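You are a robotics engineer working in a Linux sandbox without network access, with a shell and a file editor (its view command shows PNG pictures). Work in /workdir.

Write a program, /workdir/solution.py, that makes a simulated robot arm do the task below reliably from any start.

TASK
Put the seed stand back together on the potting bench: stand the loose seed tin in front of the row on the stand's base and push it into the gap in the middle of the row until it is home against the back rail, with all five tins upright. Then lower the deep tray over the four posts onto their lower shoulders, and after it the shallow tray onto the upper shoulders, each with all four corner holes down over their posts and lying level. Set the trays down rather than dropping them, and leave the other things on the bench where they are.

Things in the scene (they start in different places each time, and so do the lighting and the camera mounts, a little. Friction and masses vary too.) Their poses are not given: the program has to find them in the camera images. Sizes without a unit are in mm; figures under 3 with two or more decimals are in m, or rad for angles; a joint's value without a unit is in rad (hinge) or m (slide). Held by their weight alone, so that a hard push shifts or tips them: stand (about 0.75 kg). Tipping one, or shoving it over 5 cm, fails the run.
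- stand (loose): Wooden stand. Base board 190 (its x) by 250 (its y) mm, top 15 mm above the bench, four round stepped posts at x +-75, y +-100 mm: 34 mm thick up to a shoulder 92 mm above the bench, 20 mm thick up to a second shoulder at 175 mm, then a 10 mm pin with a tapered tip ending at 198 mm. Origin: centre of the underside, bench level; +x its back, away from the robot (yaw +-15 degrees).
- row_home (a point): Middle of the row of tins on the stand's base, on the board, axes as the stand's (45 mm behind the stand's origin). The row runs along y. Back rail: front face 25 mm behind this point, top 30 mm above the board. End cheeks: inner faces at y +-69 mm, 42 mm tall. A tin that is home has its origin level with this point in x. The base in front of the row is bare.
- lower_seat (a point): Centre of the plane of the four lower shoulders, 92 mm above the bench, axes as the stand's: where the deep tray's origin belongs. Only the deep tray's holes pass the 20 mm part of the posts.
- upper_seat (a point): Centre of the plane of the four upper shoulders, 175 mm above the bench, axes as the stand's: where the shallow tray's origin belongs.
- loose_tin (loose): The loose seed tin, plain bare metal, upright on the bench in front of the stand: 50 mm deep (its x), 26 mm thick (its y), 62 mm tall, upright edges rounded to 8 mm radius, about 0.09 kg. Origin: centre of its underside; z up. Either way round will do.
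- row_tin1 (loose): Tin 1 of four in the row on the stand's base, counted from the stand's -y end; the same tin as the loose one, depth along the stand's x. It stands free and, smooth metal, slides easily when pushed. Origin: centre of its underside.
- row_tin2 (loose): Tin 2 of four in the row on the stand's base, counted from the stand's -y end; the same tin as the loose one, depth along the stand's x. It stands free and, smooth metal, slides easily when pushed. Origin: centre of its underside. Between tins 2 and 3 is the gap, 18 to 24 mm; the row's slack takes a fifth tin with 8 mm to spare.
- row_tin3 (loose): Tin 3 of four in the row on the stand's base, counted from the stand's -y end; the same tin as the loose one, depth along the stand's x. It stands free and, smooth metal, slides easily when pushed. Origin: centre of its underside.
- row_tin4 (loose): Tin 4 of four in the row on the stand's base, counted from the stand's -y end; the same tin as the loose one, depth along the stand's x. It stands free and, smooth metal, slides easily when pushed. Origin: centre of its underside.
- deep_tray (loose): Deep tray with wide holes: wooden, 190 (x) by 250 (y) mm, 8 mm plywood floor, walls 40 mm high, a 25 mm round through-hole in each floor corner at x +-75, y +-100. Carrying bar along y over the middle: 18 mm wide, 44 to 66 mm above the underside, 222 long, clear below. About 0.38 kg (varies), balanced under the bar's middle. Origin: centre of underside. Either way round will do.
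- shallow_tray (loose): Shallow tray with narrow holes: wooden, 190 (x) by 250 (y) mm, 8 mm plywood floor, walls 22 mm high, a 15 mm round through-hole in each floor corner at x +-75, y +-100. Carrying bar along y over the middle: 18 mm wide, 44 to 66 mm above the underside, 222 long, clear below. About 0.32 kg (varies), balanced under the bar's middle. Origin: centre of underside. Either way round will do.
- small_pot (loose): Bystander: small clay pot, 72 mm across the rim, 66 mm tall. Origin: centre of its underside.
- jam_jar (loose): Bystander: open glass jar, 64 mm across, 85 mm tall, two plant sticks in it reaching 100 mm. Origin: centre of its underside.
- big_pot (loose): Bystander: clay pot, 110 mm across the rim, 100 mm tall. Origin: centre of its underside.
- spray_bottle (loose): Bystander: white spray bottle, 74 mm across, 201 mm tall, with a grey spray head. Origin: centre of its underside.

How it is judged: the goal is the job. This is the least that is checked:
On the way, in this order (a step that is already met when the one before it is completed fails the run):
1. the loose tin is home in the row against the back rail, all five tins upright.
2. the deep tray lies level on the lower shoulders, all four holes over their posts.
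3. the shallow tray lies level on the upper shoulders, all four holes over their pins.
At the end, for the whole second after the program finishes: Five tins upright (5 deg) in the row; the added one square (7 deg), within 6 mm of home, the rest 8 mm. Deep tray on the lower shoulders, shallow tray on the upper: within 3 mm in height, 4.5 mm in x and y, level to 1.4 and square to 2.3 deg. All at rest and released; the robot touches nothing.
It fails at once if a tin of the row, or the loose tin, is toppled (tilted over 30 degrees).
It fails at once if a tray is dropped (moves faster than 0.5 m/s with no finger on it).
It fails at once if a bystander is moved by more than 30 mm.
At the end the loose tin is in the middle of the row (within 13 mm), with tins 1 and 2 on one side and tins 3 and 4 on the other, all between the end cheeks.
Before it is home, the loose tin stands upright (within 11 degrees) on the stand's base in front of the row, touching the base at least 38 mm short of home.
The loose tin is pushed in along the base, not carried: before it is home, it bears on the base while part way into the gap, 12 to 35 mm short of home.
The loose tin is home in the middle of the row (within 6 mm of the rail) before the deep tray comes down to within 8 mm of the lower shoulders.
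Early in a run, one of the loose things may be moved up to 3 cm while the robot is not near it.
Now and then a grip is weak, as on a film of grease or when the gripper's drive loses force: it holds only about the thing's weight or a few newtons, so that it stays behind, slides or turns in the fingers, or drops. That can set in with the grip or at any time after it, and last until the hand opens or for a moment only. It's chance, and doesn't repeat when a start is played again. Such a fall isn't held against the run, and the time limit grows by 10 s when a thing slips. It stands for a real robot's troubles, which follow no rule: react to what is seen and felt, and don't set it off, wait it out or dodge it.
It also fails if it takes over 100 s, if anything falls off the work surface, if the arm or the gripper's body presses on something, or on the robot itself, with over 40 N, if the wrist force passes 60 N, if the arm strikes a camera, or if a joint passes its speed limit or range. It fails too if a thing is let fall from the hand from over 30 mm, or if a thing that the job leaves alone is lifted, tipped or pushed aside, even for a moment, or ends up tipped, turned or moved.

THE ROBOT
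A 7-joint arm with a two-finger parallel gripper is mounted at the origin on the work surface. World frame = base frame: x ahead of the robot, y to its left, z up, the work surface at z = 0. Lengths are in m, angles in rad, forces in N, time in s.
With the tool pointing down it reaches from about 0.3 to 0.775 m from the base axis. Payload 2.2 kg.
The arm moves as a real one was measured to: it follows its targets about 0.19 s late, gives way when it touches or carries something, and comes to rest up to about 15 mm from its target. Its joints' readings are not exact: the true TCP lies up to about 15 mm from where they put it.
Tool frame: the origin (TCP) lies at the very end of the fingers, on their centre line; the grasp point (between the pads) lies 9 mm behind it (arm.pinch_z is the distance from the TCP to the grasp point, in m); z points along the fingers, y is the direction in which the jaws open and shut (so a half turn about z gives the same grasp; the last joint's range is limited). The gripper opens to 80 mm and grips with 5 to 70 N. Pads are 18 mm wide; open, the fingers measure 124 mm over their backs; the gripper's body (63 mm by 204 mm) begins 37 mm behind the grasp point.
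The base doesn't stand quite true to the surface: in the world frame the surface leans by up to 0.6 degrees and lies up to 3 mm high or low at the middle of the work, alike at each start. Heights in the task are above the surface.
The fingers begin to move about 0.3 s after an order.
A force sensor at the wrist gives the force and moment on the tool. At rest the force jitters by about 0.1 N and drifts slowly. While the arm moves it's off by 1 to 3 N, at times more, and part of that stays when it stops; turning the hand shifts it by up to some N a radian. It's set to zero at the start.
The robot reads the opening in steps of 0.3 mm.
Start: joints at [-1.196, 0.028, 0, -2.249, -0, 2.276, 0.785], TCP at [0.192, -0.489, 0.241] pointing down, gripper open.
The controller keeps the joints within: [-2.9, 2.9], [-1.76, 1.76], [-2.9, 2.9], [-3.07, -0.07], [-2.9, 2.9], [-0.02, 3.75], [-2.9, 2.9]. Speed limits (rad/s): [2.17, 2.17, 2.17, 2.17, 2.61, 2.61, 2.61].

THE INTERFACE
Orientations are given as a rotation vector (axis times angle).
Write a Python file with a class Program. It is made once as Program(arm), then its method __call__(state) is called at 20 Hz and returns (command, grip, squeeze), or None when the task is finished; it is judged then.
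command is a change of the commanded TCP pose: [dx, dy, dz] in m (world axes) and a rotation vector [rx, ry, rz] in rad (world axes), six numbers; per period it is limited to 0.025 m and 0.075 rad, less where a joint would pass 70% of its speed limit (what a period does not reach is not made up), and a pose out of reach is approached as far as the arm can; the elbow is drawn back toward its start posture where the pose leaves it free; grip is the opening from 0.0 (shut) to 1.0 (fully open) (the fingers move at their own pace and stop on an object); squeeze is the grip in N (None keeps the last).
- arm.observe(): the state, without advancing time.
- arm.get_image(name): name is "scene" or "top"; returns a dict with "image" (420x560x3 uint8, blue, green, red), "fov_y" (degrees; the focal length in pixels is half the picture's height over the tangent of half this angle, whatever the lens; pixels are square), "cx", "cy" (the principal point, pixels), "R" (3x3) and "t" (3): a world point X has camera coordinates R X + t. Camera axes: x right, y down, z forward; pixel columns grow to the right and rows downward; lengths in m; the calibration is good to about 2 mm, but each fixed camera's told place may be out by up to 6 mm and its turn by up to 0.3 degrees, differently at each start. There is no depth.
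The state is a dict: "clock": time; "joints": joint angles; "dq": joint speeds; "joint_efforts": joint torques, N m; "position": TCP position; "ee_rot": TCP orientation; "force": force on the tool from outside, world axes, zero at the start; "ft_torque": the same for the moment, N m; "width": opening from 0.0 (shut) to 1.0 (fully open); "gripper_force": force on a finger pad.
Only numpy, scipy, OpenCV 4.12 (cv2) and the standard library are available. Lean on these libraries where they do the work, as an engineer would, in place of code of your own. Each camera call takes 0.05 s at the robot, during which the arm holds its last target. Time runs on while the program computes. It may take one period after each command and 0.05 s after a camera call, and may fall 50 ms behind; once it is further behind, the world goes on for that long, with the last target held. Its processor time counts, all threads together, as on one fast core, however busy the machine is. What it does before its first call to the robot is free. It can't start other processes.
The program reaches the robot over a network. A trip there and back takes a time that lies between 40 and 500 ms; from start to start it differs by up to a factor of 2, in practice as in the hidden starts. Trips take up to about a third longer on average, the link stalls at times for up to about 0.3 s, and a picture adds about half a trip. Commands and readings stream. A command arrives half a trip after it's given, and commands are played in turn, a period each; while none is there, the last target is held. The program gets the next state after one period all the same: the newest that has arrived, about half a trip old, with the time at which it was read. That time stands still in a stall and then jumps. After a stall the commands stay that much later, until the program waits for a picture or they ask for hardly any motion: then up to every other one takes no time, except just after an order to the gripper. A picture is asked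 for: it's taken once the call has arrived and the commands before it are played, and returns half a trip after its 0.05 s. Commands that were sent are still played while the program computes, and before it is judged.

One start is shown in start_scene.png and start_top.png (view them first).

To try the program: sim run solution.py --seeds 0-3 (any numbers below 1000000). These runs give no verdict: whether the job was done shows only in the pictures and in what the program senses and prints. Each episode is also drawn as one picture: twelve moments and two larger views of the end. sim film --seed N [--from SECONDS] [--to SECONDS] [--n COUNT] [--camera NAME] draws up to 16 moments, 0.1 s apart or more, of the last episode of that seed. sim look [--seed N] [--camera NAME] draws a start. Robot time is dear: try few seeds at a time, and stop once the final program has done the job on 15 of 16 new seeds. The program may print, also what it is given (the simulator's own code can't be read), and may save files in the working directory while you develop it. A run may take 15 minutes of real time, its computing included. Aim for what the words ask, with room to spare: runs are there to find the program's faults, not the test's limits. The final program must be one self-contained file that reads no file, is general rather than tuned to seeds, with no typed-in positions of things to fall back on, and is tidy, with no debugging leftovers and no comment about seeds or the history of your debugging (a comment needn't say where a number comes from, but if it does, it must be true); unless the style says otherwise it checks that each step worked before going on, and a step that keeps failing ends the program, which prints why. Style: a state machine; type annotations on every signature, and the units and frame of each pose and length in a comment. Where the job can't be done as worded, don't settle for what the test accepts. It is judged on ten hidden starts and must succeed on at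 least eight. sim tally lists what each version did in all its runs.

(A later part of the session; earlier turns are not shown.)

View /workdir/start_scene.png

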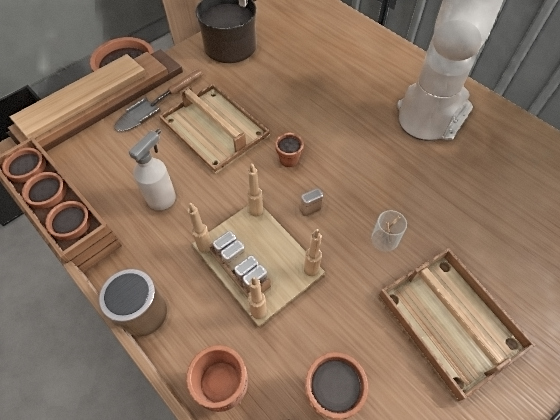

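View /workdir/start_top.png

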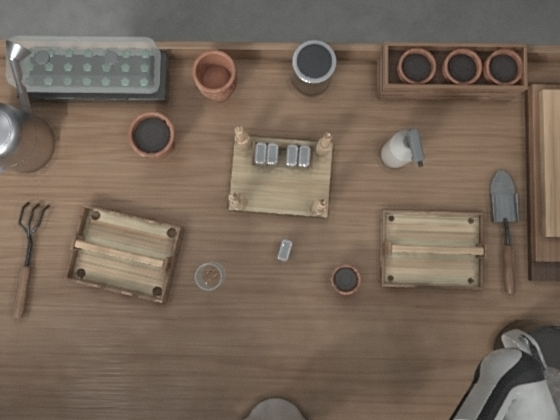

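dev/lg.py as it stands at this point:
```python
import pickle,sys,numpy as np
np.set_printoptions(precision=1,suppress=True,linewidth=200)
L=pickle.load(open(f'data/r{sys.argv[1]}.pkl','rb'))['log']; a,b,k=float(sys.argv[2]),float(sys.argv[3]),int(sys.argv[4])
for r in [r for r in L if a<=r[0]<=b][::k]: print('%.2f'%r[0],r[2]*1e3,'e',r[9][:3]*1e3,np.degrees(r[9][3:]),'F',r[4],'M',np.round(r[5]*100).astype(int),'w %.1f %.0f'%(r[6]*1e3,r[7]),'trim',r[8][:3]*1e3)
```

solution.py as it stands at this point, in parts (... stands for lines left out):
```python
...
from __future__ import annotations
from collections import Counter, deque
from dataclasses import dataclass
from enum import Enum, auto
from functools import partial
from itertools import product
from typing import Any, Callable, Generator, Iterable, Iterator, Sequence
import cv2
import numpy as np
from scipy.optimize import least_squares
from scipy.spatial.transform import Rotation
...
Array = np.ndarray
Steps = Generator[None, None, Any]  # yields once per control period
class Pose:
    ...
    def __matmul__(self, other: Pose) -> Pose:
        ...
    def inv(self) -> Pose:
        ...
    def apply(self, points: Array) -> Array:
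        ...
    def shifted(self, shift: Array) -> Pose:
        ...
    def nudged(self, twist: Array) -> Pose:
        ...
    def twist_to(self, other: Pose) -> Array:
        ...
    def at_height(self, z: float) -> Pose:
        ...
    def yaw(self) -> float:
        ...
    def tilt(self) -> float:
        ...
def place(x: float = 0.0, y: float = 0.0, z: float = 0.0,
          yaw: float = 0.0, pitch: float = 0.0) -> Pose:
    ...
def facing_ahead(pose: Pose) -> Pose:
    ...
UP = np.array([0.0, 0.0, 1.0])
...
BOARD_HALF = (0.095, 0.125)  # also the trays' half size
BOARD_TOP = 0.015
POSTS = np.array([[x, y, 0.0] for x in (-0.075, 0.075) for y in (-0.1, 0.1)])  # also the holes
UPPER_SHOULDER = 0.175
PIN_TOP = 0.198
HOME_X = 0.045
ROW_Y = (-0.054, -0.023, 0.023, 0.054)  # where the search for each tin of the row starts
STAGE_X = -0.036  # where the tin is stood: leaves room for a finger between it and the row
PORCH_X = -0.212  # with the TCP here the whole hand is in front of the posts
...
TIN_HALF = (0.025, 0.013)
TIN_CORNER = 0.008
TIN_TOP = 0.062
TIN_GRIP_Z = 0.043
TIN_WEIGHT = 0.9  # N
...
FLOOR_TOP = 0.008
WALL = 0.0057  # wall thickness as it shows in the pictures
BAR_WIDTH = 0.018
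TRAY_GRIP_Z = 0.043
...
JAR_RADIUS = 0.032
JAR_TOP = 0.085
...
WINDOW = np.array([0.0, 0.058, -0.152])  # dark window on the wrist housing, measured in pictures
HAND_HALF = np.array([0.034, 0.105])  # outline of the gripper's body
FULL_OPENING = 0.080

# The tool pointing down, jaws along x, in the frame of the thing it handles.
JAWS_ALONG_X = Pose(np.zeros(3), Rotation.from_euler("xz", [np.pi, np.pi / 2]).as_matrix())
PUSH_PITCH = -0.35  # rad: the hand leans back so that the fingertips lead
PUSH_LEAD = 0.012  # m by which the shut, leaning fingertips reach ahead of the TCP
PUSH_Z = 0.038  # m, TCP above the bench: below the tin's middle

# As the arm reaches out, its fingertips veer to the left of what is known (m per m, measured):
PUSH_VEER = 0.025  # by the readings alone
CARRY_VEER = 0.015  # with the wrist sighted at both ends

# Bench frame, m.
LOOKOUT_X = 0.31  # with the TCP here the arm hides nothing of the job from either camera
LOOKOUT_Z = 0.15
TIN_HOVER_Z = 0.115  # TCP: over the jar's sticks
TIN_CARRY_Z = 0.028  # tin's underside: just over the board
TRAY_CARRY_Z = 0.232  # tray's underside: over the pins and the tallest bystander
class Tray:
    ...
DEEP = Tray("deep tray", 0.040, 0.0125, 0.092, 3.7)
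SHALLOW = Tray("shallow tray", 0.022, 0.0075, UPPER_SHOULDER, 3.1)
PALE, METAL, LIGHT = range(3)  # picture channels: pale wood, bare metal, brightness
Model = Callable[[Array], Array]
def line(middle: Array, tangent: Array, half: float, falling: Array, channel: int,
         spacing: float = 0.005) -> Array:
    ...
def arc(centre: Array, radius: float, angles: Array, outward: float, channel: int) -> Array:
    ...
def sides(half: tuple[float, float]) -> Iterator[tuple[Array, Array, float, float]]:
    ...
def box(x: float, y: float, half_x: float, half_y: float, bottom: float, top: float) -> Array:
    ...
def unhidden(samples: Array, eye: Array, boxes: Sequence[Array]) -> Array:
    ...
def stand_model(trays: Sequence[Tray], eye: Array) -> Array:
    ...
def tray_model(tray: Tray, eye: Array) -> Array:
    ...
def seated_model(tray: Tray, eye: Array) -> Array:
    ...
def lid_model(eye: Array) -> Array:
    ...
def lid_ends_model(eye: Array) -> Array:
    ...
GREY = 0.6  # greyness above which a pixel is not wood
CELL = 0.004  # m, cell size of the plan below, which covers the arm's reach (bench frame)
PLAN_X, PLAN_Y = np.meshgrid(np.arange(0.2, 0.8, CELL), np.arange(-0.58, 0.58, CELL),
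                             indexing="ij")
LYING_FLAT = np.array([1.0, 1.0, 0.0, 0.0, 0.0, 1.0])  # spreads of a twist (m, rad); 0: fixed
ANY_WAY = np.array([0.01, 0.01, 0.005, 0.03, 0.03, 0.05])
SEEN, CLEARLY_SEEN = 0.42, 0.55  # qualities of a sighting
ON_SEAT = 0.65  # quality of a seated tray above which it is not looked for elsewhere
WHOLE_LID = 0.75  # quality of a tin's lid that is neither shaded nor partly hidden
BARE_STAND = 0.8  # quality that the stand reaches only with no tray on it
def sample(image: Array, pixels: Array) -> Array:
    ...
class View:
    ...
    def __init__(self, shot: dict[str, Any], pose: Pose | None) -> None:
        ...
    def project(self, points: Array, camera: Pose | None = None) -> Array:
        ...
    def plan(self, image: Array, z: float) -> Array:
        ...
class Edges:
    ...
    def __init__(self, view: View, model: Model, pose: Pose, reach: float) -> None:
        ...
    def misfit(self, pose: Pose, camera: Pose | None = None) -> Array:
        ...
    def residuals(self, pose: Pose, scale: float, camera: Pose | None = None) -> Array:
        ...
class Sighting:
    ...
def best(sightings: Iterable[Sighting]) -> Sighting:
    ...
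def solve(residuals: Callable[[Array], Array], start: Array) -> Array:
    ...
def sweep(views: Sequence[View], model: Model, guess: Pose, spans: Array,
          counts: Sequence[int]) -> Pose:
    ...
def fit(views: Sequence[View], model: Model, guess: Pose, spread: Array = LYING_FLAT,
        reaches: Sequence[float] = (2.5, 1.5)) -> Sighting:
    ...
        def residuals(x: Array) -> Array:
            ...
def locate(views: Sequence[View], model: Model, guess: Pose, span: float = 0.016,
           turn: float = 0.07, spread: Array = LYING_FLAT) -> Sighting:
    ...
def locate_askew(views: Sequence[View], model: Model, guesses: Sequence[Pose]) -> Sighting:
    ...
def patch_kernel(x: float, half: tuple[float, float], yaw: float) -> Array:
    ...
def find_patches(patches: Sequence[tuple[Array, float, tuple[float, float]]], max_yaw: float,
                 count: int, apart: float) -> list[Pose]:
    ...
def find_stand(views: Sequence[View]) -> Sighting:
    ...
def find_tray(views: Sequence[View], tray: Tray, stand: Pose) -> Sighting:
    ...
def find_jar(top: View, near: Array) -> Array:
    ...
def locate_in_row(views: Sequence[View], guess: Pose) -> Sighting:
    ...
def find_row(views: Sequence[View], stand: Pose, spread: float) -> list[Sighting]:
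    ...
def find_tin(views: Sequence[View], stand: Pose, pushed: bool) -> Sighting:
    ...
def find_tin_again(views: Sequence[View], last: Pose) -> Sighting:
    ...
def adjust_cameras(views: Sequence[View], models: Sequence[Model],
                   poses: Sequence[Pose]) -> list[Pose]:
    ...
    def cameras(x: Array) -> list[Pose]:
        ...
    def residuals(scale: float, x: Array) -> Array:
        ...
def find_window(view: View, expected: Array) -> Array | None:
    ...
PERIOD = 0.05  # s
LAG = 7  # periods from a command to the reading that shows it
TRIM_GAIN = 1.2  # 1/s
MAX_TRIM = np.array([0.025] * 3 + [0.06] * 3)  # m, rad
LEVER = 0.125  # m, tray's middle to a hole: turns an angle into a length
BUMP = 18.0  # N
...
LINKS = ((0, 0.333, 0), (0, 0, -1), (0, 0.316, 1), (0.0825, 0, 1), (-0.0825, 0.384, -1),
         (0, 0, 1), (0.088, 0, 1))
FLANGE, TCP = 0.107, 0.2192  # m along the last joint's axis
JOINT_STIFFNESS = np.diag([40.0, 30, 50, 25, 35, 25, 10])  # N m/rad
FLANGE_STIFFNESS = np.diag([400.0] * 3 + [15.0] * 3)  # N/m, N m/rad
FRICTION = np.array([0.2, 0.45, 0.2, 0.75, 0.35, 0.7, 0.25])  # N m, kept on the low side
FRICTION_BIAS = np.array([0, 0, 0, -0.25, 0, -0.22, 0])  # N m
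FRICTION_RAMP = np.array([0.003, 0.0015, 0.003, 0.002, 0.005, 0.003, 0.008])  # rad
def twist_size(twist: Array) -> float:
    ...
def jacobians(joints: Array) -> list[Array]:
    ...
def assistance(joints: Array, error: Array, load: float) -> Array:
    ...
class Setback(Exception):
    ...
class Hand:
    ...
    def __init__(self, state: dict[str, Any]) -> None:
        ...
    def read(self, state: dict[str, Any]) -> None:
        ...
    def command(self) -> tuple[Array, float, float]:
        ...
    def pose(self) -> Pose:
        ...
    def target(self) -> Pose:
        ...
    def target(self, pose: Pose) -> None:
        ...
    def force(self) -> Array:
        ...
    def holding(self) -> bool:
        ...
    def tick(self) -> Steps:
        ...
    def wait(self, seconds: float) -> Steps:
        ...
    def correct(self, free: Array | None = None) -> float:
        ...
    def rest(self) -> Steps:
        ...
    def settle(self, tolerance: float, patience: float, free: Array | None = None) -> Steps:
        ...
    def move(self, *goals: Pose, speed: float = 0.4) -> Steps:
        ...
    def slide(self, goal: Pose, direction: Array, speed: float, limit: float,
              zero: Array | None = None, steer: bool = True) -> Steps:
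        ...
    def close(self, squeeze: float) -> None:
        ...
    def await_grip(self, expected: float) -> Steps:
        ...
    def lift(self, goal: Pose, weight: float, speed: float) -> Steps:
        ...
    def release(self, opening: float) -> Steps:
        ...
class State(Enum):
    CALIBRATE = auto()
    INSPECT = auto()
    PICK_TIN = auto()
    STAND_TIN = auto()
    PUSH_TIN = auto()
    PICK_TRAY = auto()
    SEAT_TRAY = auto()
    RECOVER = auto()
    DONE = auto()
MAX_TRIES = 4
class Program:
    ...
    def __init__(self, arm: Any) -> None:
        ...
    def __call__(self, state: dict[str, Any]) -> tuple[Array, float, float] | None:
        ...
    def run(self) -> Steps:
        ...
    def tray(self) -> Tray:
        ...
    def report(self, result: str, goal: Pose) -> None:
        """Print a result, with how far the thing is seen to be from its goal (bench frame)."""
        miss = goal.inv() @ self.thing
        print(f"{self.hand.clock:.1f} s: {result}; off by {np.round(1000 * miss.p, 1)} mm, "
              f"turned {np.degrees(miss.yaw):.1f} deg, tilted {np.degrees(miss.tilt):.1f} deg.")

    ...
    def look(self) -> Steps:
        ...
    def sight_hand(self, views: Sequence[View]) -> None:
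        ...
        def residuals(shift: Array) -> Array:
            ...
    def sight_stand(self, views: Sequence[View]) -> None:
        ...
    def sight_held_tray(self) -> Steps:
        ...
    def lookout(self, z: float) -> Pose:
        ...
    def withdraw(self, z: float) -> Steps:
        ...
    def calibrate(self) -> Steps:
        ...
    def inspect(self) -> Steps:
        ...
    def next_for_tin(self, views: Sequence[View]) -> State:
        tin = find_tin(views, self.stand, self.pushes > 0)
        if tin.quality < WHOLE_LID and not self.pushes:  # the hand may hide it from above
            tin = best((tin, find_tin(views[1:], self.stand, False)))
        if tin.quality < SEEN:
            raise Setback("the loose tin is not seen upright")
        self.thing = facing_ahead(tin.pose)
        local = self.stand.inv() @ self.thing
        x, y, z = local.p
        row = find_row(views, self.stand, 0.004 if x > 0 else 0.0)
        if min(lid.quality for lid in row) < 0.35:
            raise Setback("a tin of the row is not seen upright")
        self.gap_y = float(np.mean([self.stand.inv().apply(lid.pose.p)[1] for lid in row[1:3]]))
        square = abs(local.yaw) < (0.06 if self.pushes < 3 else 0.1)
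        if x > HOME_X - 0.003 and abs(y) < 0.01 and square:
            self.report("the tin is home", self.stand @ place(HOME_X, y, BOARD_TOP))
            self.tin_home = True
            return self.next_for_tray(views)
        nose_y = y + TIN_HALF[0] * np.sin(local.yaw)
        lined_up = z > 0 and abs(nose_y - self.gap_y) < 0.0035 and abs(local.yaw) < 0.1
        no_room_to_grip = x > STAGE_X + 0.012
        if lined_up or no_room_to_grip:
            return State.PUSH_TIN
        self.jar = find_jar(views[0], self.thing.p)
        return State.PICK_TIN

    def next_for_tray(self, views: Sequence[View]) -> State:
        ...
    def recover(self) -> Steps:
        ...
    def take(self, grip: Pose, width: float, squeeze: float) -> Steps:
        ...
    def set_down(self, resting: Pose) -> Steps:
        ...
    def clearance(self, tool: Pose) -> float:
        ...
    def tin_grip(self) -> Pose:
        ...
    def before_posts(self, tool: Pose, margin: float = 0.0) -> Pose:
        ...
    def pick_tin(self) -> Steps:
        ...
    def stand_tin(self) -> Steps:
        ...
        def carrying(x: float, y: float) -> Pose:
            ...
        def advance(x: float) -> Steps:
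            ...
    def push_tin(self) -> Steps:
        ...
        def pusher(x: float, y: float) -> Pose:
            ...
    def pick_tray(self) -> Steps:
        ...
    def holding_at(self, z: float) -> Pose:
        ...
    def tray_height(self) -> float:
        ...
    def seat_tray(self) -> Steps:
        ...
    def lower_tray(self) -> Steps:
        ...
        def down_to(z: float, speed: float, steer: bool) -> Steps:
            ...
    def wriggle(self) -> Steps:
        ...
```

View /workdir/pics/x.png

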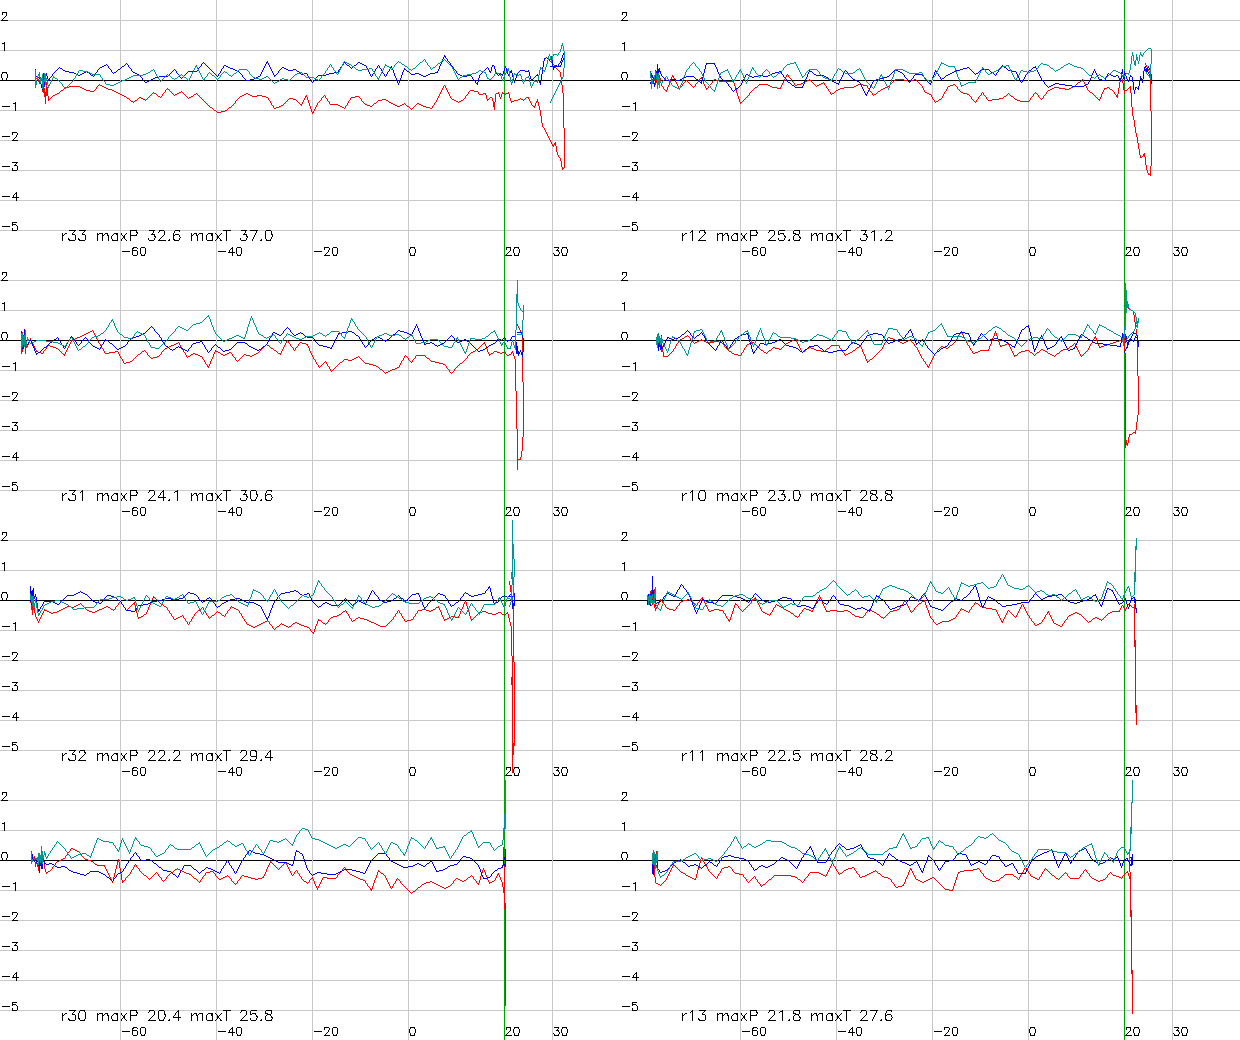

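```bash
cd /workdir && python3 dev/lg.py 33 18 29.8 4; cat > dev/t27.py <<'E'
exec(open('dev/ld.py').read())
for b,vs in looks(33)[1:]:
    st=Pose(*b['stand']); g=locate(vs,partial(stand_model,()),st); print(b['state'],'%.1f'%b['clock'],f6(g.pose)[[0,1,5]],round(g.quality,2),b['offset']*1e3)
E
python3 dev/t27.py; sim film --seed 103 --from 19 --to 30 --n 12 --camera scene
```

```text
18.15 [312.  -82.2 147.4] e [ 3.4 -1.3  1.3] [-0.6 -0.4  0.7] F [-0.9  0.3 -0.1] M [-5  5  2] w 65.9 0 trim [ 1.1  1.1 -1.9]
18.15 [312.  -82.2 147.4] e [ 38.4   5.3 -12.7] [ 0.  -3.8  0.7] F [-0.9  0.3 -0.1] M [-5  5  2] w 65.9 0 trim [ 1.1  1.1 -1.9]
18.57 [312.  -82.2 147.4] e [ 92.5  15.5 -34.3] [ 0.9 -8.9  0.7] F [-0.9  0.2  0. ] M [-5  5  2] w 65.9 0 trim [ 1.1  1.1 -1.9]
18.77 [324.6 -82.4 147.5] e [136.6  26.5 -57.1] [  2.2 -12.    0.7] F [-1.9  0.2  0.4] M [-9 21  1] w 64.4 0 trim [ 1.1  1.1 -1.9]
18.98 [363.  -72.6 140.3] e [141.4  24.9 -67.6] [  2.  -11.1   0.6] F [-1.2  0.9  0.4] M [-4 29  3] w 46.3 0 trim [ 1.1  1.1 -1.9]
19.18 [417.  -62.8 124.2] e [113.4  19.8 -73. ] [ 0.8 -7.1  0.5] F [-0.1  0.1  0.4] M [-13  37   0] w 26.4 0 trim [ 1.1  1.1 -1.9]
19.38 [471.7 -49.1 100.8] e [ 69.1   8.  -62.8] [ 0.7 -2.8 -0.2] F [ 0.1  1.3 -0.2] M [-7 40  4] w 6.5 0 trim [ 1.1  1.1 -1.9]
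19.57 [510.  -41.5  74.5] e [ 30.7   0.4 -36.5] [ 0.3 -0.5 -0.3] F [-1.3 -0.3  1.1] M [-9 47  3] w 0.5 0 trim [ 1.1  1.1 -1.9]
19.77 [531.3 -41.1  49.8] e [  9.4   0.  -11.8] [-0.2 -0.2  0.3] F [ 0.  -0.2 -1. ] M [-13  50   0] w 0.5 0 trim [ 1.1  1.1 -1.9]
19.98 [540.2 -39.9  36.4] e [ 0.6 -1.1  1.6] [-0.2 -0.1 -0.2] F [-0.5  0.3 -0.8] M [-13  53   2] w 0.5 0 trim [ 1.1  1.1 -1.9]
20.18 [542.6 -39.2  35.4] e [-1.9 -1.9  2.6] [-0.1 -0.  -0.5] F [-0.5  0.3 -0.1] M [-13  54   2] w 0.5 0 trim [ 1.1  1.1 -1.9]
20.37 [544.4 -38.2  36.3] e [-3.6 -2.9  1.7] [-0.2  0.1 -0.2] F [-0.6  0.2 -0.5] M [-13  54   2] w 0.5 0 trim [ 1.1  1.1 -1.9]
21.12 [540.7 -39.6  34.8] e [ 0.  -1.5  3.2] [-0.3 -0.4  0. ] F [-0.8  0.4 -0.1] M [-12  53   3] w 0.5 0 trim [ 1.1  1.1 -1.9]
21.32 [541.8 -39.   35.7] e [-1.1 -2.1  2.3] [-0.2 -0.1 -0. ] F [-0.5  0.1 -0.4] M [-13  53   1] w 0.5 0 trim [ 1.1  0.9 -1.7]
21.52 [542.  -38.2  35.7] e [-1.3 -2.8  2.3] [-0.2 -0.1 -0.1] F [-0.8  0.2 -0.5] M [-12  55   3] w 0.5 0 trim [ 1.2  0.4 -1.2]
21.73 [542.2 -39.4  35.8] e [-1.4 -1.7  2.2] [-0.2 -0.1 -0.1] F [-0.6 -0.2 -0.6] M [-14  55   1] w 0.5 0 trim [ 1.3 -0.1 -0.6]
21.93 [542.4 -39.7  35.9] e [-1.7 -1.4  2.1] [-0.2 -0.1 -0. ] F [-1.  -0.  -0.5] M [-13  55   2] w 0.5 0 trim [ 1.4 -0.3 -0.1]
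22.12 [542.6 -39.6  35.9] e [-1.9 -1.5  2.1] [-0.2 -0.1  0. ] F [-1.1 -0.2 -0.3] M [-12  55   2] w 0.5 0 trim [ 1.4 -0.6  0.4]
22.32 [542.8 -39.6  35.9] e [-0.8 -3.   2.1] [-0.1 -0.1 -0. ] F [-1.3 -0.  -0.5] M [-13  56   2] w 0.5 0 trim [ 1.4 -0.9  0.9]
22.52 [543.1 -40.   36.2] e [ 4.8 -1.6  1.8] [-0.1 -0.  -0.1] F [-1.1  0.2 -0.3] M [-10  59   4] w 0.5 0 trim [ 1.5 -1.1  1.3]
22.73 [546.2 -41.7  37.9] e [7.7 1.2 0.1] [-0.1  0.2  0.1] F [-1.   0.4 -0.4] M [-12  56   3] w 0.5 0 trim [ 1.5 -1.1  1.6]
22.93 [552.1 -42.5  40.7] e [ 7.7  3.  -2.7] [-0.3  0.2  0.4] F [-1.   0.3 -0. ] M [-13  55   2] w 0.5 0 trim [ 1.4 -0.9  1.2]
23.12 [557.7 -41.3  41.9] e [ 8.   2.8 -3.9] [-0.3  0.2  0.4] F [-0.9  0.2 -0.5] M [-12  56   2] w 0.5 0 trim [ 1.4 -0.5  0.3]
23.32 [562.9 -39.6  41.3] e [ 8.7  2.3 -3.3] [-0.2  0.1  0.3] F [-1.2  0.1 -0.2] M [-13  61   3] w 0.5 0 trim [ 1.3 -0.3 -0.6]
23.52 [568.4 -38.2  40.4] e [ 9.1  1.9 -2.4] [-0.1  0.1  0.2] F [-0.9  0.1 -0.2] M [-13  60   2] w 0.5 0 trim [ 1.3 -0.2 -1.2]
23.73 [574.3 -37.   39.6] e [ 9.1  1.7 -1.6] [-0.1  0.   0.2] F [-1.1  0.3  0.2] M [-13  61   4] w 0.5 0 trim [ 1.3 -0.1 -1.7]
23.93 [580.2 -35.8  39. ] e [ 9.1  1.6 -1. ] [-0.1  0.   0.1] F [-1.7  0.4 -0.1] M [-13  62   3] w 0.5 0 trim [ 1.3 -0.1 -2. ]
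24.12 [586.  -34.7  38.7] e [ 9.2  1.6 -0.7] [-0.1 -0.   0.1] F [-1.1 -0.  -0.2] M [-14  61   3] w 0.5 0 trim [ 1.3 -0.1 -2.2]
24.32 [591.9 -33.6  38.5] e [ 8.3 -0.9 -0.5] [-0.1 -0.   0.1] F [-1.5  0.3 -0.3] M [-13  61   4] w 0.5 0 trim [ 1.3 -0.2 -2.3]
24.52 [597.1 -33.7  38.3] e [ 8.7  0.1 -0.3] [ 0.   0.  -0.1] F [-1.1  0.2 -0.2] M [-12  62   4] w 0.5 0 trim [ 1.3 -0.1 -2.4]
24.73 [602.4 -34.7  38.1] e [ 8.9  2.1 -0.1] [ 0.  -0.  -0.1] F [-1.4  0.1  0.2] M [-14  64   3] w 0.5 0 trim [ 1.3 -0.1 -2.4]
24.93 [607.9 -33.2  38.2] e [ 8.9  1.6 -0.2] [-0.1 -0.   0.1] F [-1.2  0.5  0. ] M [-13  61   3] w 0.5 0 trim [ 1.3 -0.  -2.5]
25.12 [613.4 -31.8  38.2] e [ 8.9  1.2 -0.2] [-0.1 -0.   0.1] F [-1.2  0.1  0.2] M [-13  62   4] w 0.5 0 trim [ 1.3 -0.1 -2.5]
25.32 [618.8 -31.   38.2] e [ 9.   1.4 -0.2] [-0. -0. -0.] F [-1.6  0.1 -0. ] M [-14  64   3] w 0.5 0 trim [ 1.3 -0.2 -2.5]
25.52 [624.3 -30.2  38.2] e [ 9.   1.5 -0.2] [-0.1 -0.   0. ] F [-1.3  0.2  0.2] M [-13  63   3] w 0.5 0 trim [ 1.3 -0.2 -2.6]
25.72 [629.6 -29.1  38.2] e [ 7.5  1.1 -0.2] [-0.1 -0.   0.1] F [-1.2  0.1 -0.2] M [-15  62   3] w 0.5 0 trim [ 1.3 -0.2 -2.6]
25.93 [633.9 -27.8  38.3] e [ 5.6  0.2 -0.3] [-0.  -0.  -0.1] F [-1.1  0.3 -0.1] M [-16  62   2] w 0.5 0 trim [ 1.3 -0.3 -2.7]
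26.12 [635.6 -27.   38.4] e [ 6.2 -0.2 -0.4] [ 0.  -0.  -0.2] F [-1.6  0.4 -0.2] M [-17  62   2] w 0.5 0 trim [ 1.4 -0.6 -2.8]
26.32 [637.3 -26.3  38.4] e [ 6.8 -0.5 -0.4] [ 0.  -0.  -0.2] F [-1.   0.2 -0.3] M [-17  63   3] w 0.5 0 trim [ 1.5 -0.9 -2.9]
26.52 [639.6 -25.6  38.4] e [ 6.9 -0.7 -0.4] [-0.  -0.  -0.1] F [-1.2 -0.1 -0.1] M [-17  61   1] w 0.5 0 trim [ 1.5 -1.4 -3. ]
26.73 [642.  -25.1  38.4] e [ 6.9 -0.8 -0.4] [-0.  -0.  -0.1] F [-1.2  0.3 -0.2] M [-17  63   2] w 0.5 0 trim [ 1.6 -1.9 -3. ]
26.93 [644.4 -24.8  38.4] e [ 6.8 -0.7 -0.4] [-0.  -0.  -0.1] F [-1.2  0.2 -0.4] M [-17  62   2] w 0.5 0 trim [ 1.7 -2.3 -3.1]
27.12 [646.5 -25.2  38.4] e [ 7.1  0.1 -0.4] [-0.  -0.1 -0.1] F [-2.4  0.5  0.2] M [-13  82   5] w 0.5 1 trim [ 1.8 -2.7 -3.2]
27.32 [648.3 -25.8  38.4] e [1.5 0.1 1. ] [-0.  -0.2 -0. ] F [-2.7  0.2  0.5] M [-15  92   5] w 0.5 1 trim [ 1.8 -2.8 -3.3]
27.52 [650.3 -26.3  38.4] e [-25.7  -3.7   8.3] [-0.   0.   0.1] F [-3.6  0.5  0.6] M [-13  99   7] w 0.5 1 trim [ 1.8 -2.8 -3.3]
27.73 [647.7 -27.6  37.4] e [-62.9  -9.1  22.1] [-0.2  2.3  0.2] F [-0.   0.6 -1.1] M [-11  48   3] w 0.5 0 trim [ 1.8 -2.8 -3.3]
27.93 [625.9 -33.8  37. ] e [-99.1 -12.9  41.5] [-0.8  5.5  0.8] F [-0.4  0.2 -0.9] M [-11  51   3] w 0.5 0 trim [ 1.8 -2.8 -3.3]
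28.12 [587.6 -42.5  48.2] e [-131.3  -16.2   53.6] [-1.3  7.8  1. ] F [ 0.2 -0.   0.1] M [-11  43   2] w 0.5 0 trim [ 1.8 -2.8 -3.3]
28.32 [530.8 -53.1  67.6] e [-143.4  -17.5   57. ] [-1.6  7.8  0.8] F [ 0.  -0.5 -1.2] M [-9 33  2] w 0.5 0 trim [ 1.8 -2.8 -3.3]
28.52 [460.9 -65.2  91.8] e [-126.9  -14.5   50.2] [-1.6  6.2  0.5] F [ 0.3 -0.  -0.3] M [-8 24  3] w 0.5 0 trim [ 1.8 -2.8 -3.3]
28.73 [391.5 -75.9 115.9] e [-81.3  -7.8  34.1] [-1.4  3.   0.6] F [-1.2  1.1 -0. ] M [-7 17  2] w 0.5 0 trim [ 1.8 -2.8 -3.3]
28.92 [340.6 -83.5 134.3] e [-30.6  -0.3  15.7] [-0.8  0.2  0.6] F [-1.6 -0.6  0.1] M [-9 16  2] w 0.5 0 trim [ 1.8 -2.8 -3.3]
29.12 [316.4 -85.1 144.5] e [-6.4  1.4  5.5] [-0.2 -0.1  0.5] F [-1.   0.  -0.1] M [-3 10  3] w 0.5 0 trim [ 1.8 -2.8 -3.3]
29.32 [313.2 -85.  145.4] e [-2.4  0.8  4.4] [-0.   0.   0.5] F [-1.1  0.4 -0.2] M [-3  5  3] w 0.5 0 trim [ 1.8 -2.8 -3.3]
inspect 4.7 [629.4 -26.3  10.2] 0.96 [0. 0. 0.]
pick_tin 6.4 [629.4 -26.3  10.2] 0.96 [-4.9  0.1 -1.9]
pick_tin 9.1 [629.4 -26.3  10.2] 0.95 [-4.5  1.6 -1. ]
stand_tin 12.7 [629.3 -26.2  10.1] 0.9 [-5.6  0.  -2. ]
inspect 17.6 [629.4 -26.2  10.2] 0.96 [-5.   1.3 -2.8]
push_tin 20.4 [629.3 -26.3  10.2] 0.9 [-4.7  0.2 -2. ]
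inspect 29.3 [642.1 -28.    7.4] 0.98 [-5.7  0.5 -1.6]
picture: /workdir/pics/part_1_103.png
```

View /workdir/pics/part_1_103.png

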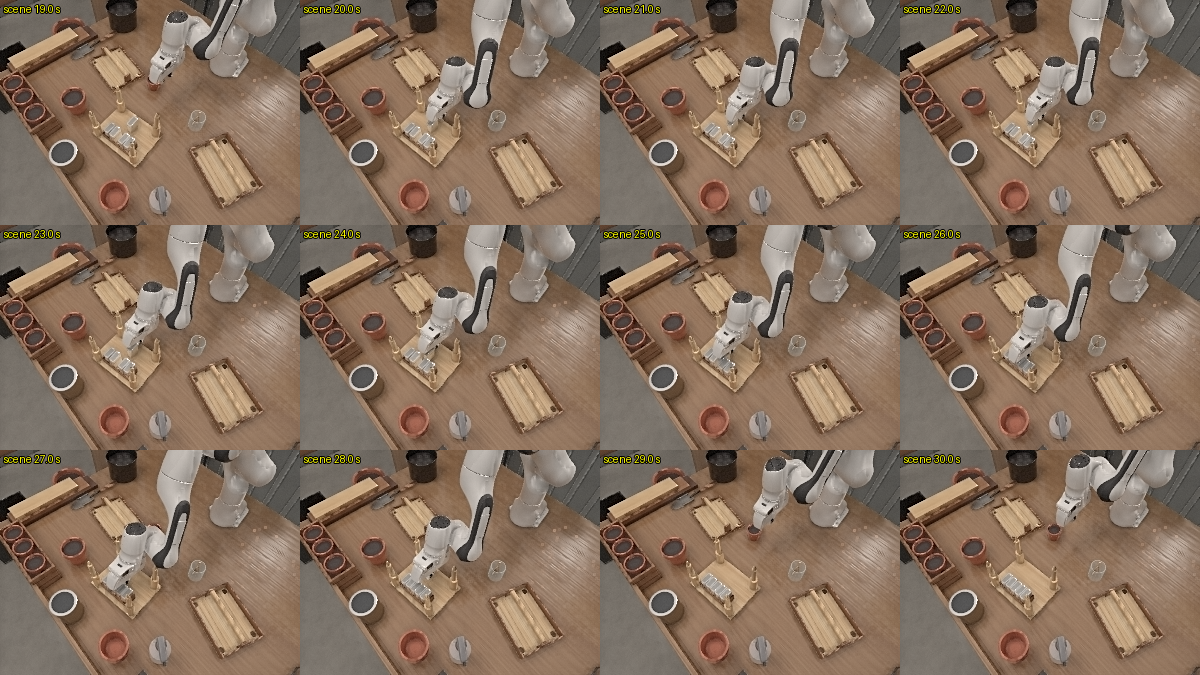

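```bash
cd /workdir && python3 - <<'E'
s=open('solution.py').read()
def rep(a,b):
    global s
    assert s.count(a)==1,a
    s=s.replace(a,b)
rep("PUSH_VEER = 0.025  # by the readings alone","PUSH_VEER = 0.045  # by the readings alone")
rep("# As the arm reaches out, its fingertips veer to the left of what is known (m per m, measured):","# As the arm reaches out, it takes the tin further left than is known (m per m, from trials):")
rep("(0.06 if self.pushes < 3 else 0.1)","(0.07 if self.pushes < 3 else 0.1)")
rep('''        print(f"{self.hand.clock:.1f} s: {result}; off by {np.round(1000 * miss.p, 1)} mm, "''','''        print(f"{self.hand.clock:.1f} s: {result}; off by {np.round(1000 * miss.p, 1)} mm, "''')
rep('''self.report("the tin is home", self.stand @ place(HOME_X, y, BOARD_TOP))''','''self.report("the tin is home", self.stand @ place(HOME_X, 0, BOARD_TOP))''')
open('solution.py','w').write(s)
E
awk 'length>100' solution.py; sed -n '/^class State/,$p' solution.py
```

```text
class State(Enum):
    CALIBRATE = auto()
    INSPECT = auto()
    PICK_TIN = auto()
    STAND_TIN = auto()
    PUSH_TIN = auto()
    PICK_TRAY = auto()
    SEAT_TRAY = auto()
    RECOVER = auto()
    DONE = auto()


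MAX_TRIES = 4


class Program:
    """State machine: each state is a generator that returns the next state.

    Every step ends in INSPECT, which sees what has been achieved and chooses the next step.
    A step that goes wrong raises a Setback, which leads there by way of RECOVER.
    """

    def __init__(self, arm: Any) -> None:
        self.arm = arm
        self.hand = Hand(arm.observe())
        self.cameras: list[Pose | None] = [None, None]  # top, scene; bench frame
        self.hand_sighted = False
        self.stand = place()  # bench frame; set by CALIBRATE
        self.jar = np.zeros(3)  # m, bench frame; set by INSPECT
        self.gap_y = 0.0  # m, stand frame; set by INSPECT
        self.thing = place()  # tin or tray to be handled next, bench frame; set by INSPECT
        self.in_hand = place()  # that thing in the tool frame, once gripped
        self.way_back: list[Pose] = []  # tool poses (bench frame) passed since it was gripped
        self.pushes = 0
        self.tin_home = False
        self.trays_left = [DEEP, SHALLOW]
        self.steps = self.run()

    def __call__(self, state: dict[str, Any]) -> tuple[Array, float, float] | None:
        self.hand.read(state)
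        try:
            next(self.steps)
        except StopIteration:
            return None
        return self.hand.command()

    def run(self) -> Steps:
        handlers = {
            State.CALIBRATE: self.calibrate, State.INSPECT: self.inspect,
            State.PICK_TIN: self.pick_tin, State.STAND_TIN: self.stand_tin,
            State.PUSH_TIN: self.push_tin, State.PICK_TRAY: self.pick_tray,
            State.SEAT_TRAY: self.seat_tray, State.RECOVER: self.recover,
        }
        tries: Counter[tuple[State, int]] = Counter()
        state, trouble = State.CALIBRATE, "the result did not pass inspection"
        while state is not State.DONE:
            step = (state, len(self.trays_left))
            if tries[step] == MAX_TRIES:
                print(f"Giving up: {state.name} keeps failing; last trouble: {trouble}.")
                return
            tries[step] += 1
            try:
                state = yield from handlers[state]()
            except Setback as setback:
                trouble = str(setback)
                print(f"{self.hand.clock:.1f} s, {state.name}: {trouble}.")
                state = state if state is State.CALIBRATE else State.RECOVER
            else:
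                if step[0] in (State.INSPECT, State.RECOVER):
                    tries[step] = 0
        print("The stand is back together.")

    @property
    def tray(self) -> Tray:
        """The tray whose turn it is."""
        return self.trays_left[0]

    def report(self, result: str, goal: Pose) -> None:
        """Print a result, with how far the thing is seen to be from its goal (bench frame)."""
        miss = goal.inv() @ self.thing
        print(f"{self.hand.clock:.1f} s: {result}; off by {np.round(1000 * miss.p, 1)} mm, "
              f"turned {np.degrees(miss.yaw):.1f} deg, tilted {np.degrees(miss.tilt):.1f} deg.")

    # -- looking

    def look(self) -> Steps:
        """Let the arm come to rest; returns the top and the scene view."""
        yield from self.hand.rest()
        shots = [self.arm.get_image(name) for name in ("top", "scene")]
        self.hand.read(self.arm.observe())
        self.hand.history.extend([self.hand.reference] * LAG)
        return [View(shot, camera) for shot, camera in zip(shots, self.cameras)]

    def sight_hand(self, views: Sequence[View]) -> None:
        """Update the shift between arm and bench frame from where the wrist's window shows."""
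        expected = self.hand.pose.apply(WINDOW)
        spread = 0.003 if self.hand_sighted else 0.012  # m
        found = [(view, pixel) for view in views
                 if (pixel := find_window(view, expected)) is not None]

        def residuals(shift: Array) -> Array:
            return np.concatenate([(view.project(expected + shift) - pixel) / 0.4
                                   for view, pixel in found] + [shift / spread])

        shift = solve(residuals, np.zeros(3))
        if found and np.linalg.norm(residuals(shift)) < 6:
            self.hand.offset = self.hand.offset + shift
            self.hand_sighted = True
        if not self.hand_sighted:
            raise Setback("the wrist cannot be made out")

    def sight_stand(self, views: Sequence[View]) -> None:
        bare = locate(views, partial(stand_model, ()), self.stand)
        if bare.quality < BARE_STAND and DEEP in self.trays_left:
            bare = best((bare, find_stand(views)))
        if bare.quality >= BARE_STAND:
            self.stand = bare.pose
            return
        # Under a tray little of the board shows, and shade shifts its edges by about 2 mm.
        covered = locate(views, partial(stand_model, (DEEP,)), self.stand)
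        if covered.quality > 0.7 and twist_size(self.stand.twist_to(covered.pose)) > 0.0035:
            self.stand = covered.pose

    def sight_held_tray(self) -> Steps:
        """Measure how the tray sits in the hand; this takes up the arm's own error too."""
        views = yield from self.look()
        model, expected = partial(tray_model, self.tray), self.hand.pose @ self.in_hand
        sighting = locate(views, model, expected, 0.014, 0.04, ANY_WAY)
        if sighting.quality < SEEN:  # dim light, or it has swung in the fingers
            askew = locate_askew(views, model, [expected])
            if askew.quality > sighting.quality + 0.12:
                sighting = askew
        if sighting.quality < 0.27:
            raise Setback(f"the {self.tray.name} is not seen in the hand")
        self.in_hand = self.hand.pose.inv() @ sighting.pose

    def lookout(self, z: float) -> Pose:
        """Tool pose (bench frame) on the stand's axis, out of the cameras' way, at height z."""
        x = (LOOKOUT_X - self.stand.p[0]) / np.cos(self.stand.yaw)
        return self.stand @ place(x, 0, z) @ JAWS_ALONG_X

    def withdraw(self, z: float) -> Steps:
        """Rise to z (m, bench frame) and back off to the lookout."""
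        yield from self.hand.move(self.hand.target.at_height(z), self.lookout(max(z, LOOKOUT_Z)))

    # -- taking stock

    def calibrate(self) -> Steps:
        """Make the cameras agree with each other and with the bench, then go to the lookout."""
        self.cameras = [None, None]
        views = yield from self.look()
        stand = find_stand(views[:1])
        things = [stand] + [find_tray(views[:1], tray, stand.pose) for tray in (DEEP, SHALLOW)]
        models = [partial(stand_model, ()), partial(tray_model, DEEP), partial(tray_model, SHALLOW)]
        self.cameras = adjust_cameras(views, models, [thing.pose for thing in things])
        for view, camera in zip(views, self.cameras):
            view.pose = camera
        things = [locate(views, model, thing.pose) for model, thing in zip(models, things)]
        if things[0].quality < BARE_STAND or min(thing.quality for thing in things) < SEEN:
            raise Setback("the cameras do not agree on the stand and the trays")
        self.stand = things[0].pose
        yield from self.hand.move(self.lookout(LOOKOUT_Z))
        return State.INSPECT

    def inspect(self) -> Steps:
        views = yield from self.look()
        self.sight_stand(views)
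        if self.tin_home:
            return self.next_for_tray(views)
        self.sight_hand(views)
        return self.next_for_tin(views)

    def next_for_tin(self, views: Sequence[View]) -> State:
        tin = find_tin(views, self.stand, self.pushes > 0)
        if tin.quality < WHOLE_LID and not self.pushes:  # the hand may hide it from above
            tin = best((tin, find_tin(views[1:], self.stand, False)))
        if tin.quality < SEEN:
            raise Setback("the loose tin is not seen upright")
        self.thing = facing_ahead(tin.pose)
        local = self.stand.inv() @ self.thing
        x, y, z = local.p
        row = find_row(views, self.stand, 0.004 if x > 0 else 0.0)
        if min(lid.quality for lid in row) < 0.35:
            raise Setback("a tin of the row is not seen upright")
        self.gap_y = float(np.mean([self.stand.inv().apply(lid.pose.p)[1] for lid in row[1:3]]))
        square = abs(local.yaw) < (0.07 if self.pushes < 3 else 0.1)
        if x > HOME_X - 0.003 and abs(y) < 0.01 and square:
            self.report("the tin is home", self.stand @ place(HOME_X, 0, BOARD_TOP))
            self.tin_home = True
            return self.next_for_tray(views)
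        nose_y = y + TIN_HALF[0] * np.sin(local.yaw)
        lined_up = z > 0 and abs(nose_y - self.gap_y) < 0.0035 and abs(local.yaw) < 0.1
        no_room_to_grip = x > STAGE_X + 0.012
        if lined_up or no_room_to_grip:
            return State.PUSH_TIN
        self.jar = find_jar(views[0], self.thing.p)
        return State.PICK_TIN

    def next_for_tray(self, views: Sequence[View]) -> State:
        seat = self.stand.at_height(self.tray.seat_z)
        sighting = locate(views, partial(seated_model, self.tray), seat, 0.006, 0.03, ANY_WAY)
        if sighting.quality < ON_SEAT:
            sighting = best((sighting, find_tray(views, self.tray, self.stand)))
        if sighting.quality < SEEN:
            raise Setback(f"the {self.tray.name} is not to be found")
        self.thing = facing_ahead(sighting.pose)
        miss = np.abs(seat.twist_to(self.thing))
        if np.all(miss < [0.006, 0.006, 0.004, 0.025, 0.025, 0.04]):
            self.report(f"the {self.tray.name} is seated", seat)
            self.trays_left.pop(0)
            return self.next_for_tray(views) if self.trays_left else State.DONE
        if self.thing.tilt > 0.5:
            raise Setback(f"the {self.tray.name} leans too far to be gripped")
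        return State.PICK_TRAY

    def recover(self) -> Steps:
        """Put back whatever is still held, let go and get out of the cameras' way."""
        hand = self.hand
        hand.target, hand.trim = hand.pose, np.zeros(6)
        for _ in range(LAG):
            yield  # unwatched: the force of a collision takes this long to fade
        if hand.holding:
            way, self.way_back = self.way_back[::-1], []
            yield from hand.move(*way, speed=0.3 if self.tin_home else 0.12)
            yield from hand.rest()
            yield from self.set_down(self.thing @ self.in_hand.inv())
        yield from hand.release(0.064)
        yield from self.withdraw(max(hand.pose.p[2] + 0.045, LOOKOUT_Z))
        return State.INSPECT

    # -- gripping and setting down

    def take(self, grip: Pose, width: float, squeeze: float) -> Steps:
        """Come down on the thing and grip it; grip is the tool in its frame, width in m."""
        hand, grasp = self.hand, self.thing @ grip
        if (yield from hand.slide(grasp, grasp.R[:, 2], 0.08, 4.0)):
            raise Setback("the fingers met something on the way down")
        yield from hand.settle(0.003, 1.2)
        hand.close(squeeze)
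        self.sight_hand((yield from self.look()))
        yield from hand.await_grip(width)
        seen = hand.pose.inv() @ self.thing
        self.in_hand = Pose(seen.p * [1, 0, 1], seen.R)  # closing has centred it between the jaws
        self.way_back = []

    def set_down(self, resting: Pose) -> Steps:
        """Lower what is held until it bears, expected with the tool at resting (bench frame)."""
        hand = self.hand
        zero, limit = hand.force, hand.load + 1.2
        if not (yield from hand.slide(resting.shifted(0.015 * UP), -UP, 0.08, limit + 1, zero)):
            yield from hand.slide(resting.shifted(-0.018 * UP), -UP, 0.02, limit, zero)

    # -- the tin

    def clearance(self, tool: Pose) -> float:
        """Level distance (m) from the hand at this pose (bench frame) to posts and jar."""
        centres = tool.inv().apply(np.vstack([self.stand.apply(POSTS), self.jar]))[:, :2]
        distances = np.linalg.norm((abs(centres) - HAND_HALF).clip(0), axis=1)
        return float(np.min(distances - ([0.01] * 4 + [JAR_RADIUS - 0.01])))

    def tin_grip(self) -> Pose:
        """Tool pose in the tin's frame: askew on its round edges if the hand needs the room."""
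        grips = [place(z=TIN_GRIP_Z, yaw=skew) @ JAWS_ALONG_X
                 for skew in (0.0, 0.14, -0.14, 0.28, -0.28, 0.42, -0.42)]
        return max(grips, key=lambda grip: min(self.clearance(self.thing @ grip), 0.01))

    def before_posts(self, tool: Pose, margin: float = 0.0) -> Pose:
        """The tool pose (bench frame), drawn back until margin (m) short of the porch."""
        past = self.stand.inv().apply(tool.p)[0] - PORCH_X + margin
        return tool.shifted(-max(past, 0.0) * self.stand.R[:, 0])

    def pick_tin(self) -> Steps:
        """Check from close by that the tin has not moved, then grip it from above."""
        hand = self.hand
        over = (self.thing @ self.tin_grip()).at_height(TIN_HOVER_Z)
        hand.opening = FULL_OPENING
        aside = over.shifted(self.thing.R @ [-0.03, -0.05, 0])  # leaves it in the scene view
        yield from hand.move(self.before_posts(aside, 0.02))
        views = yield from self.look()
        self.sight_hand(views)
        self.sight_stand(views)
        sighting = find_tin_again(views[1:], self.thing)
        if sighting.quality < SEEN:
            raise Setback("the tin is no longer where it was seen")
        if twist_size(self.thing.twist_to(sighting.pose)) > 0.006:
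            self.thing = sighting.pose
        grip = self.tin_grip()
        over = (self.thing @ grip).at_height(TIN_HOVER_Z)
        yield from hand.move(self.before_posts(over), over)
        yield from self.take(grip, 2 * TIN_HALF[0], 30.0)
        return State.STAND_TIN

    def stand_tin(self) -> Steps:
        """Carry the tin low between the front posts and stand it before the gap."""
        hand, tool = self.hand, self.in_hand.inv()
        x, y, z = self.stand.inv().apply(self.thing.p)
        aim_y = self.gap_y - CARRY_VEER * (STAGE_X - x)

        def carrying(x: float, y: float) -> Pose:
            """Tool pose (bench frame) with the tin square over x, y (m, stand frame)."""
            return self.stand @ place(x, y, TIN_CARRY_Z) @ tool

        def advance(x: float) -> Steps:
            if (yield from hand.slide(carrying(x, aim_y), self.stand.R[:, 0], 0.1, 5.0)):
                raise Setback("the tin caught on something")

        lifted = self.thing.at_height(TIN_CARRY_Z) @ tool
        yield from hand.lift(lifted, TIN_WEIGHT, 0.08)
        self.way_back = [lifted]
        if z < BOARD_TOP / 2:
            way = [self.before_posts(lifted), carrying(min(x, PORCH_X), np.clip(y, -0.01, 0.01))]
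            yield from hand.move(*way, speed=0.12)
            self.way_back += way
            yield from advance(STAGE_X - 0.028)
            views = yield from self.look()
            self.sight_hand(views)
            self.sight_stand(views)
        else:
            yield from hand.move(carrying(min(x, STAGE_X), aim_y), speed=0.1)
        yield from advance(STAGE_X)
        yield from hand.settle(0.0012, 1.2, UP)
        yield from self.set_down(self.stand @ place(STAGE_X, aim_y, BOARD_TOP) @ tool)
        yield from hand.release(0.066)
        yield from self.withdraw(BOARD_TOP + TIN_TOP + 0.03)
        return State.INSPECT

    def push_tin(self) -> Steps:
        """Push the tin low down with the shut fingertips until the back rail stops it.

        The gap guides the tin's nose, while its tail clings to the fingertips: they square the
        tin by drawing the tail in behind the nose.
        """
        hand, ahead = self.hand, self.stand.R[:, 0]
        tail, nose = (self.stand.inv() @ self.thing).apply(np.outer([-1, 1], [TIN_HALF[0], 0, 0]))
        home = HOME_X - TIN_HALF[0]  # of the tail; also where the row begins
        in_gap = nose[0] > home + 0.012

        def pusher(x: float, y: float) -> Pose:
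            """Tool pose (bench frame) with the fingertips at x, y (m, stand frame)."""
            y -= PUSH_VEER * (np.clip(x, tail[0], home) - tail[0])
            return self.stand @ place(x - PUSH_LEAD, y, PUSH_Z, pitch=PUSH_PITCH) @ JAWS_ALONG_X

        self.pushes += 1
        hand.close(20.0)
        start = pusher(tail[0] - 0.016, tail[1])
        yield from hand.move(start.shifted(0.03 * UP - 0.024 * ahead), start)
        self.sight_hand((yield from self.look()))
        hand.target = start
        yield from hand.settle(0.002, 1.0, ahead)
        zero, end_y = hand.force, tail[1] if in_gap else self.gap_y
        legs = ((home - 0.042, tail[1], 0.03, 4.5), (home - 0.002, end_y, 0.028, 4.5),
                (home + 0.017, end_y, 0.012, 2.5))  # x, y, speed, force limit
        for x, y, speed, limit in legs:
            if (yield from hand.slide(pusher(x, y), ahead, speed, limit, zero)):
                break
        if in_gap:
            hand.target = hand.target.shifted((nose[1] - tail[1]) * self.stand.R[:, 1])
            yield from hand.settle(0.001, 1.2, ahead)
        yield from hand.move(hand.pose.shifted(-0.03 * ahead + 0.01 * UP), self.lookout(LOOKOUT_Z))
        return State.INSPECT

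    # -- the trays

    def pick_tray(self) -> Steps:
        hand, model = self.hand, partial(tray_model, self.tray)
        grip = place(z=TRAY_GRIP_Z) @ JAWS_ALONG_X
        over = self.thing @ place(z=0.085) @ grip
        on_bench = self.thing.p[2] < 0.005
        hand.opening = 0.064
        yield from hand.move(*([] if on_bench else [self.lookout(max(over.p[2], 0.24))]), over)
        views = yield from self.look()
        self.sight_hand(views)
        sighting = locate(views, model, self.thing, spread=LYING_FLAT if on_bench else ANY_WAY)
        if sighting.quality < 0.35:
            raise Setback(f"the {self.tray.name} is no longer where it was seen")
        self.thing = sighting.pose
        yield from self.take(grip, BAR_WIDTH, 65.0)
        return State.SEAT_TRAY

    def holding_at(self, z: float) -> Pose:
        """Tool pose (bench frame) that holds the tray over the posts with its underside at z."""
        return self.stand.at_height(z) @ self.in_hand.inv()

    def tray_height(self) -> float:
        """Of the held tray's underside, m, bench frame."""
        return float((self.hand.pose @ self.in_hand).p[2])

    def seat_tray(self) -> Steps:
        """Carry the tray over the posts, line it up by sight and lower it by feel."""
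        hand = self.hand
        carry_z = TRAY_CARRY_Z + BOARD_HALF[1] * np.sin(self.thing.tilt)
        raised = self.thing.at_height(carry_z) @ self.in_hand.inv()
        yield from hand.lift(raised, self.tray.weight, 0.25)
        self.way_back = [raised]
        yield from hand.move(self.holding_at(TRAY_CARRY_Z), speed=0.35)
        self.way_back.append(hand.target)
        for _ in range(2):
            yield from self.sight_held_tray()
            if (yield from self.lower_tray()):
                yield from hand.release(0.05)
                yield from self.withdraw(self.tray.seat_z + 0.095)
                return State.INSPECT
            yield from hand.move(self.holding_at(TRAY_CARRY_Z))
        raise Setback(f"the {self.tray.name} does not go over the posts")

    def lower_tray(self) -> Steps:
        """Returns whether the tray has come to bear on its own shoulders."""
        hand, seat_z = self.hand, self.tray.seat_z
        zero, limit = hand.force, self.tray.weight + 1.5

        def down_to(z: float, speed: float, steer: bool) -> Steps:
            return hand.slide(self.holding_at(z), -UP, speed, limit, zero, steer)

        yield from down_to(PIN_TOP + 0.006, 0.03, True)
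        yield from hand.settle(0.0012, 2.0, UP)
        blocked = yield from down_to(UPPER_SHOULDER - 0.006, 0.025, True)
        for _ in range(3):
            blocked = (blocked or (yield from down_to(seat_z + 0.005, 0.06, False))
                       or (yield from down_to(seat_z - 0.035, 0.022, False)))
            if self.tray_height() > seat_z + 0.005:
                hand.target = hand.pose
                yield from self.sight_held_tray()
            if self.tray_height() < seat_z + 0.005:
                return True
            if not (yield from self.wriggle()):
                break
            blocked = False
        return False

    def wriggle(self) -> Steps:
        """Circle the tray lightly on the pins or shoulders it rests on; returns whether it sank."""
        hand, height = self.hand, self.tray_height()
        centre = self.holding_at(height - 0.008)
        for time in np.arange(0, 4.0, PERIOD):
            size, angle = min(1.0, time / 3), 2 * np.pi * time / 1.1
            twist = size * np.array([0.008 * np.cos(angle), 0.008 * np.sin(angle), 0,
                                     0, 0, 0.025 * np.sin(0.6 * angle)])
            hand.target = centre.nudged(twist)
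            yield from hand.tick()
            if self.tray_height() < height - 0.004:
                hand.target = self.holding_at(height - 0.008)
                return True
        return False
```

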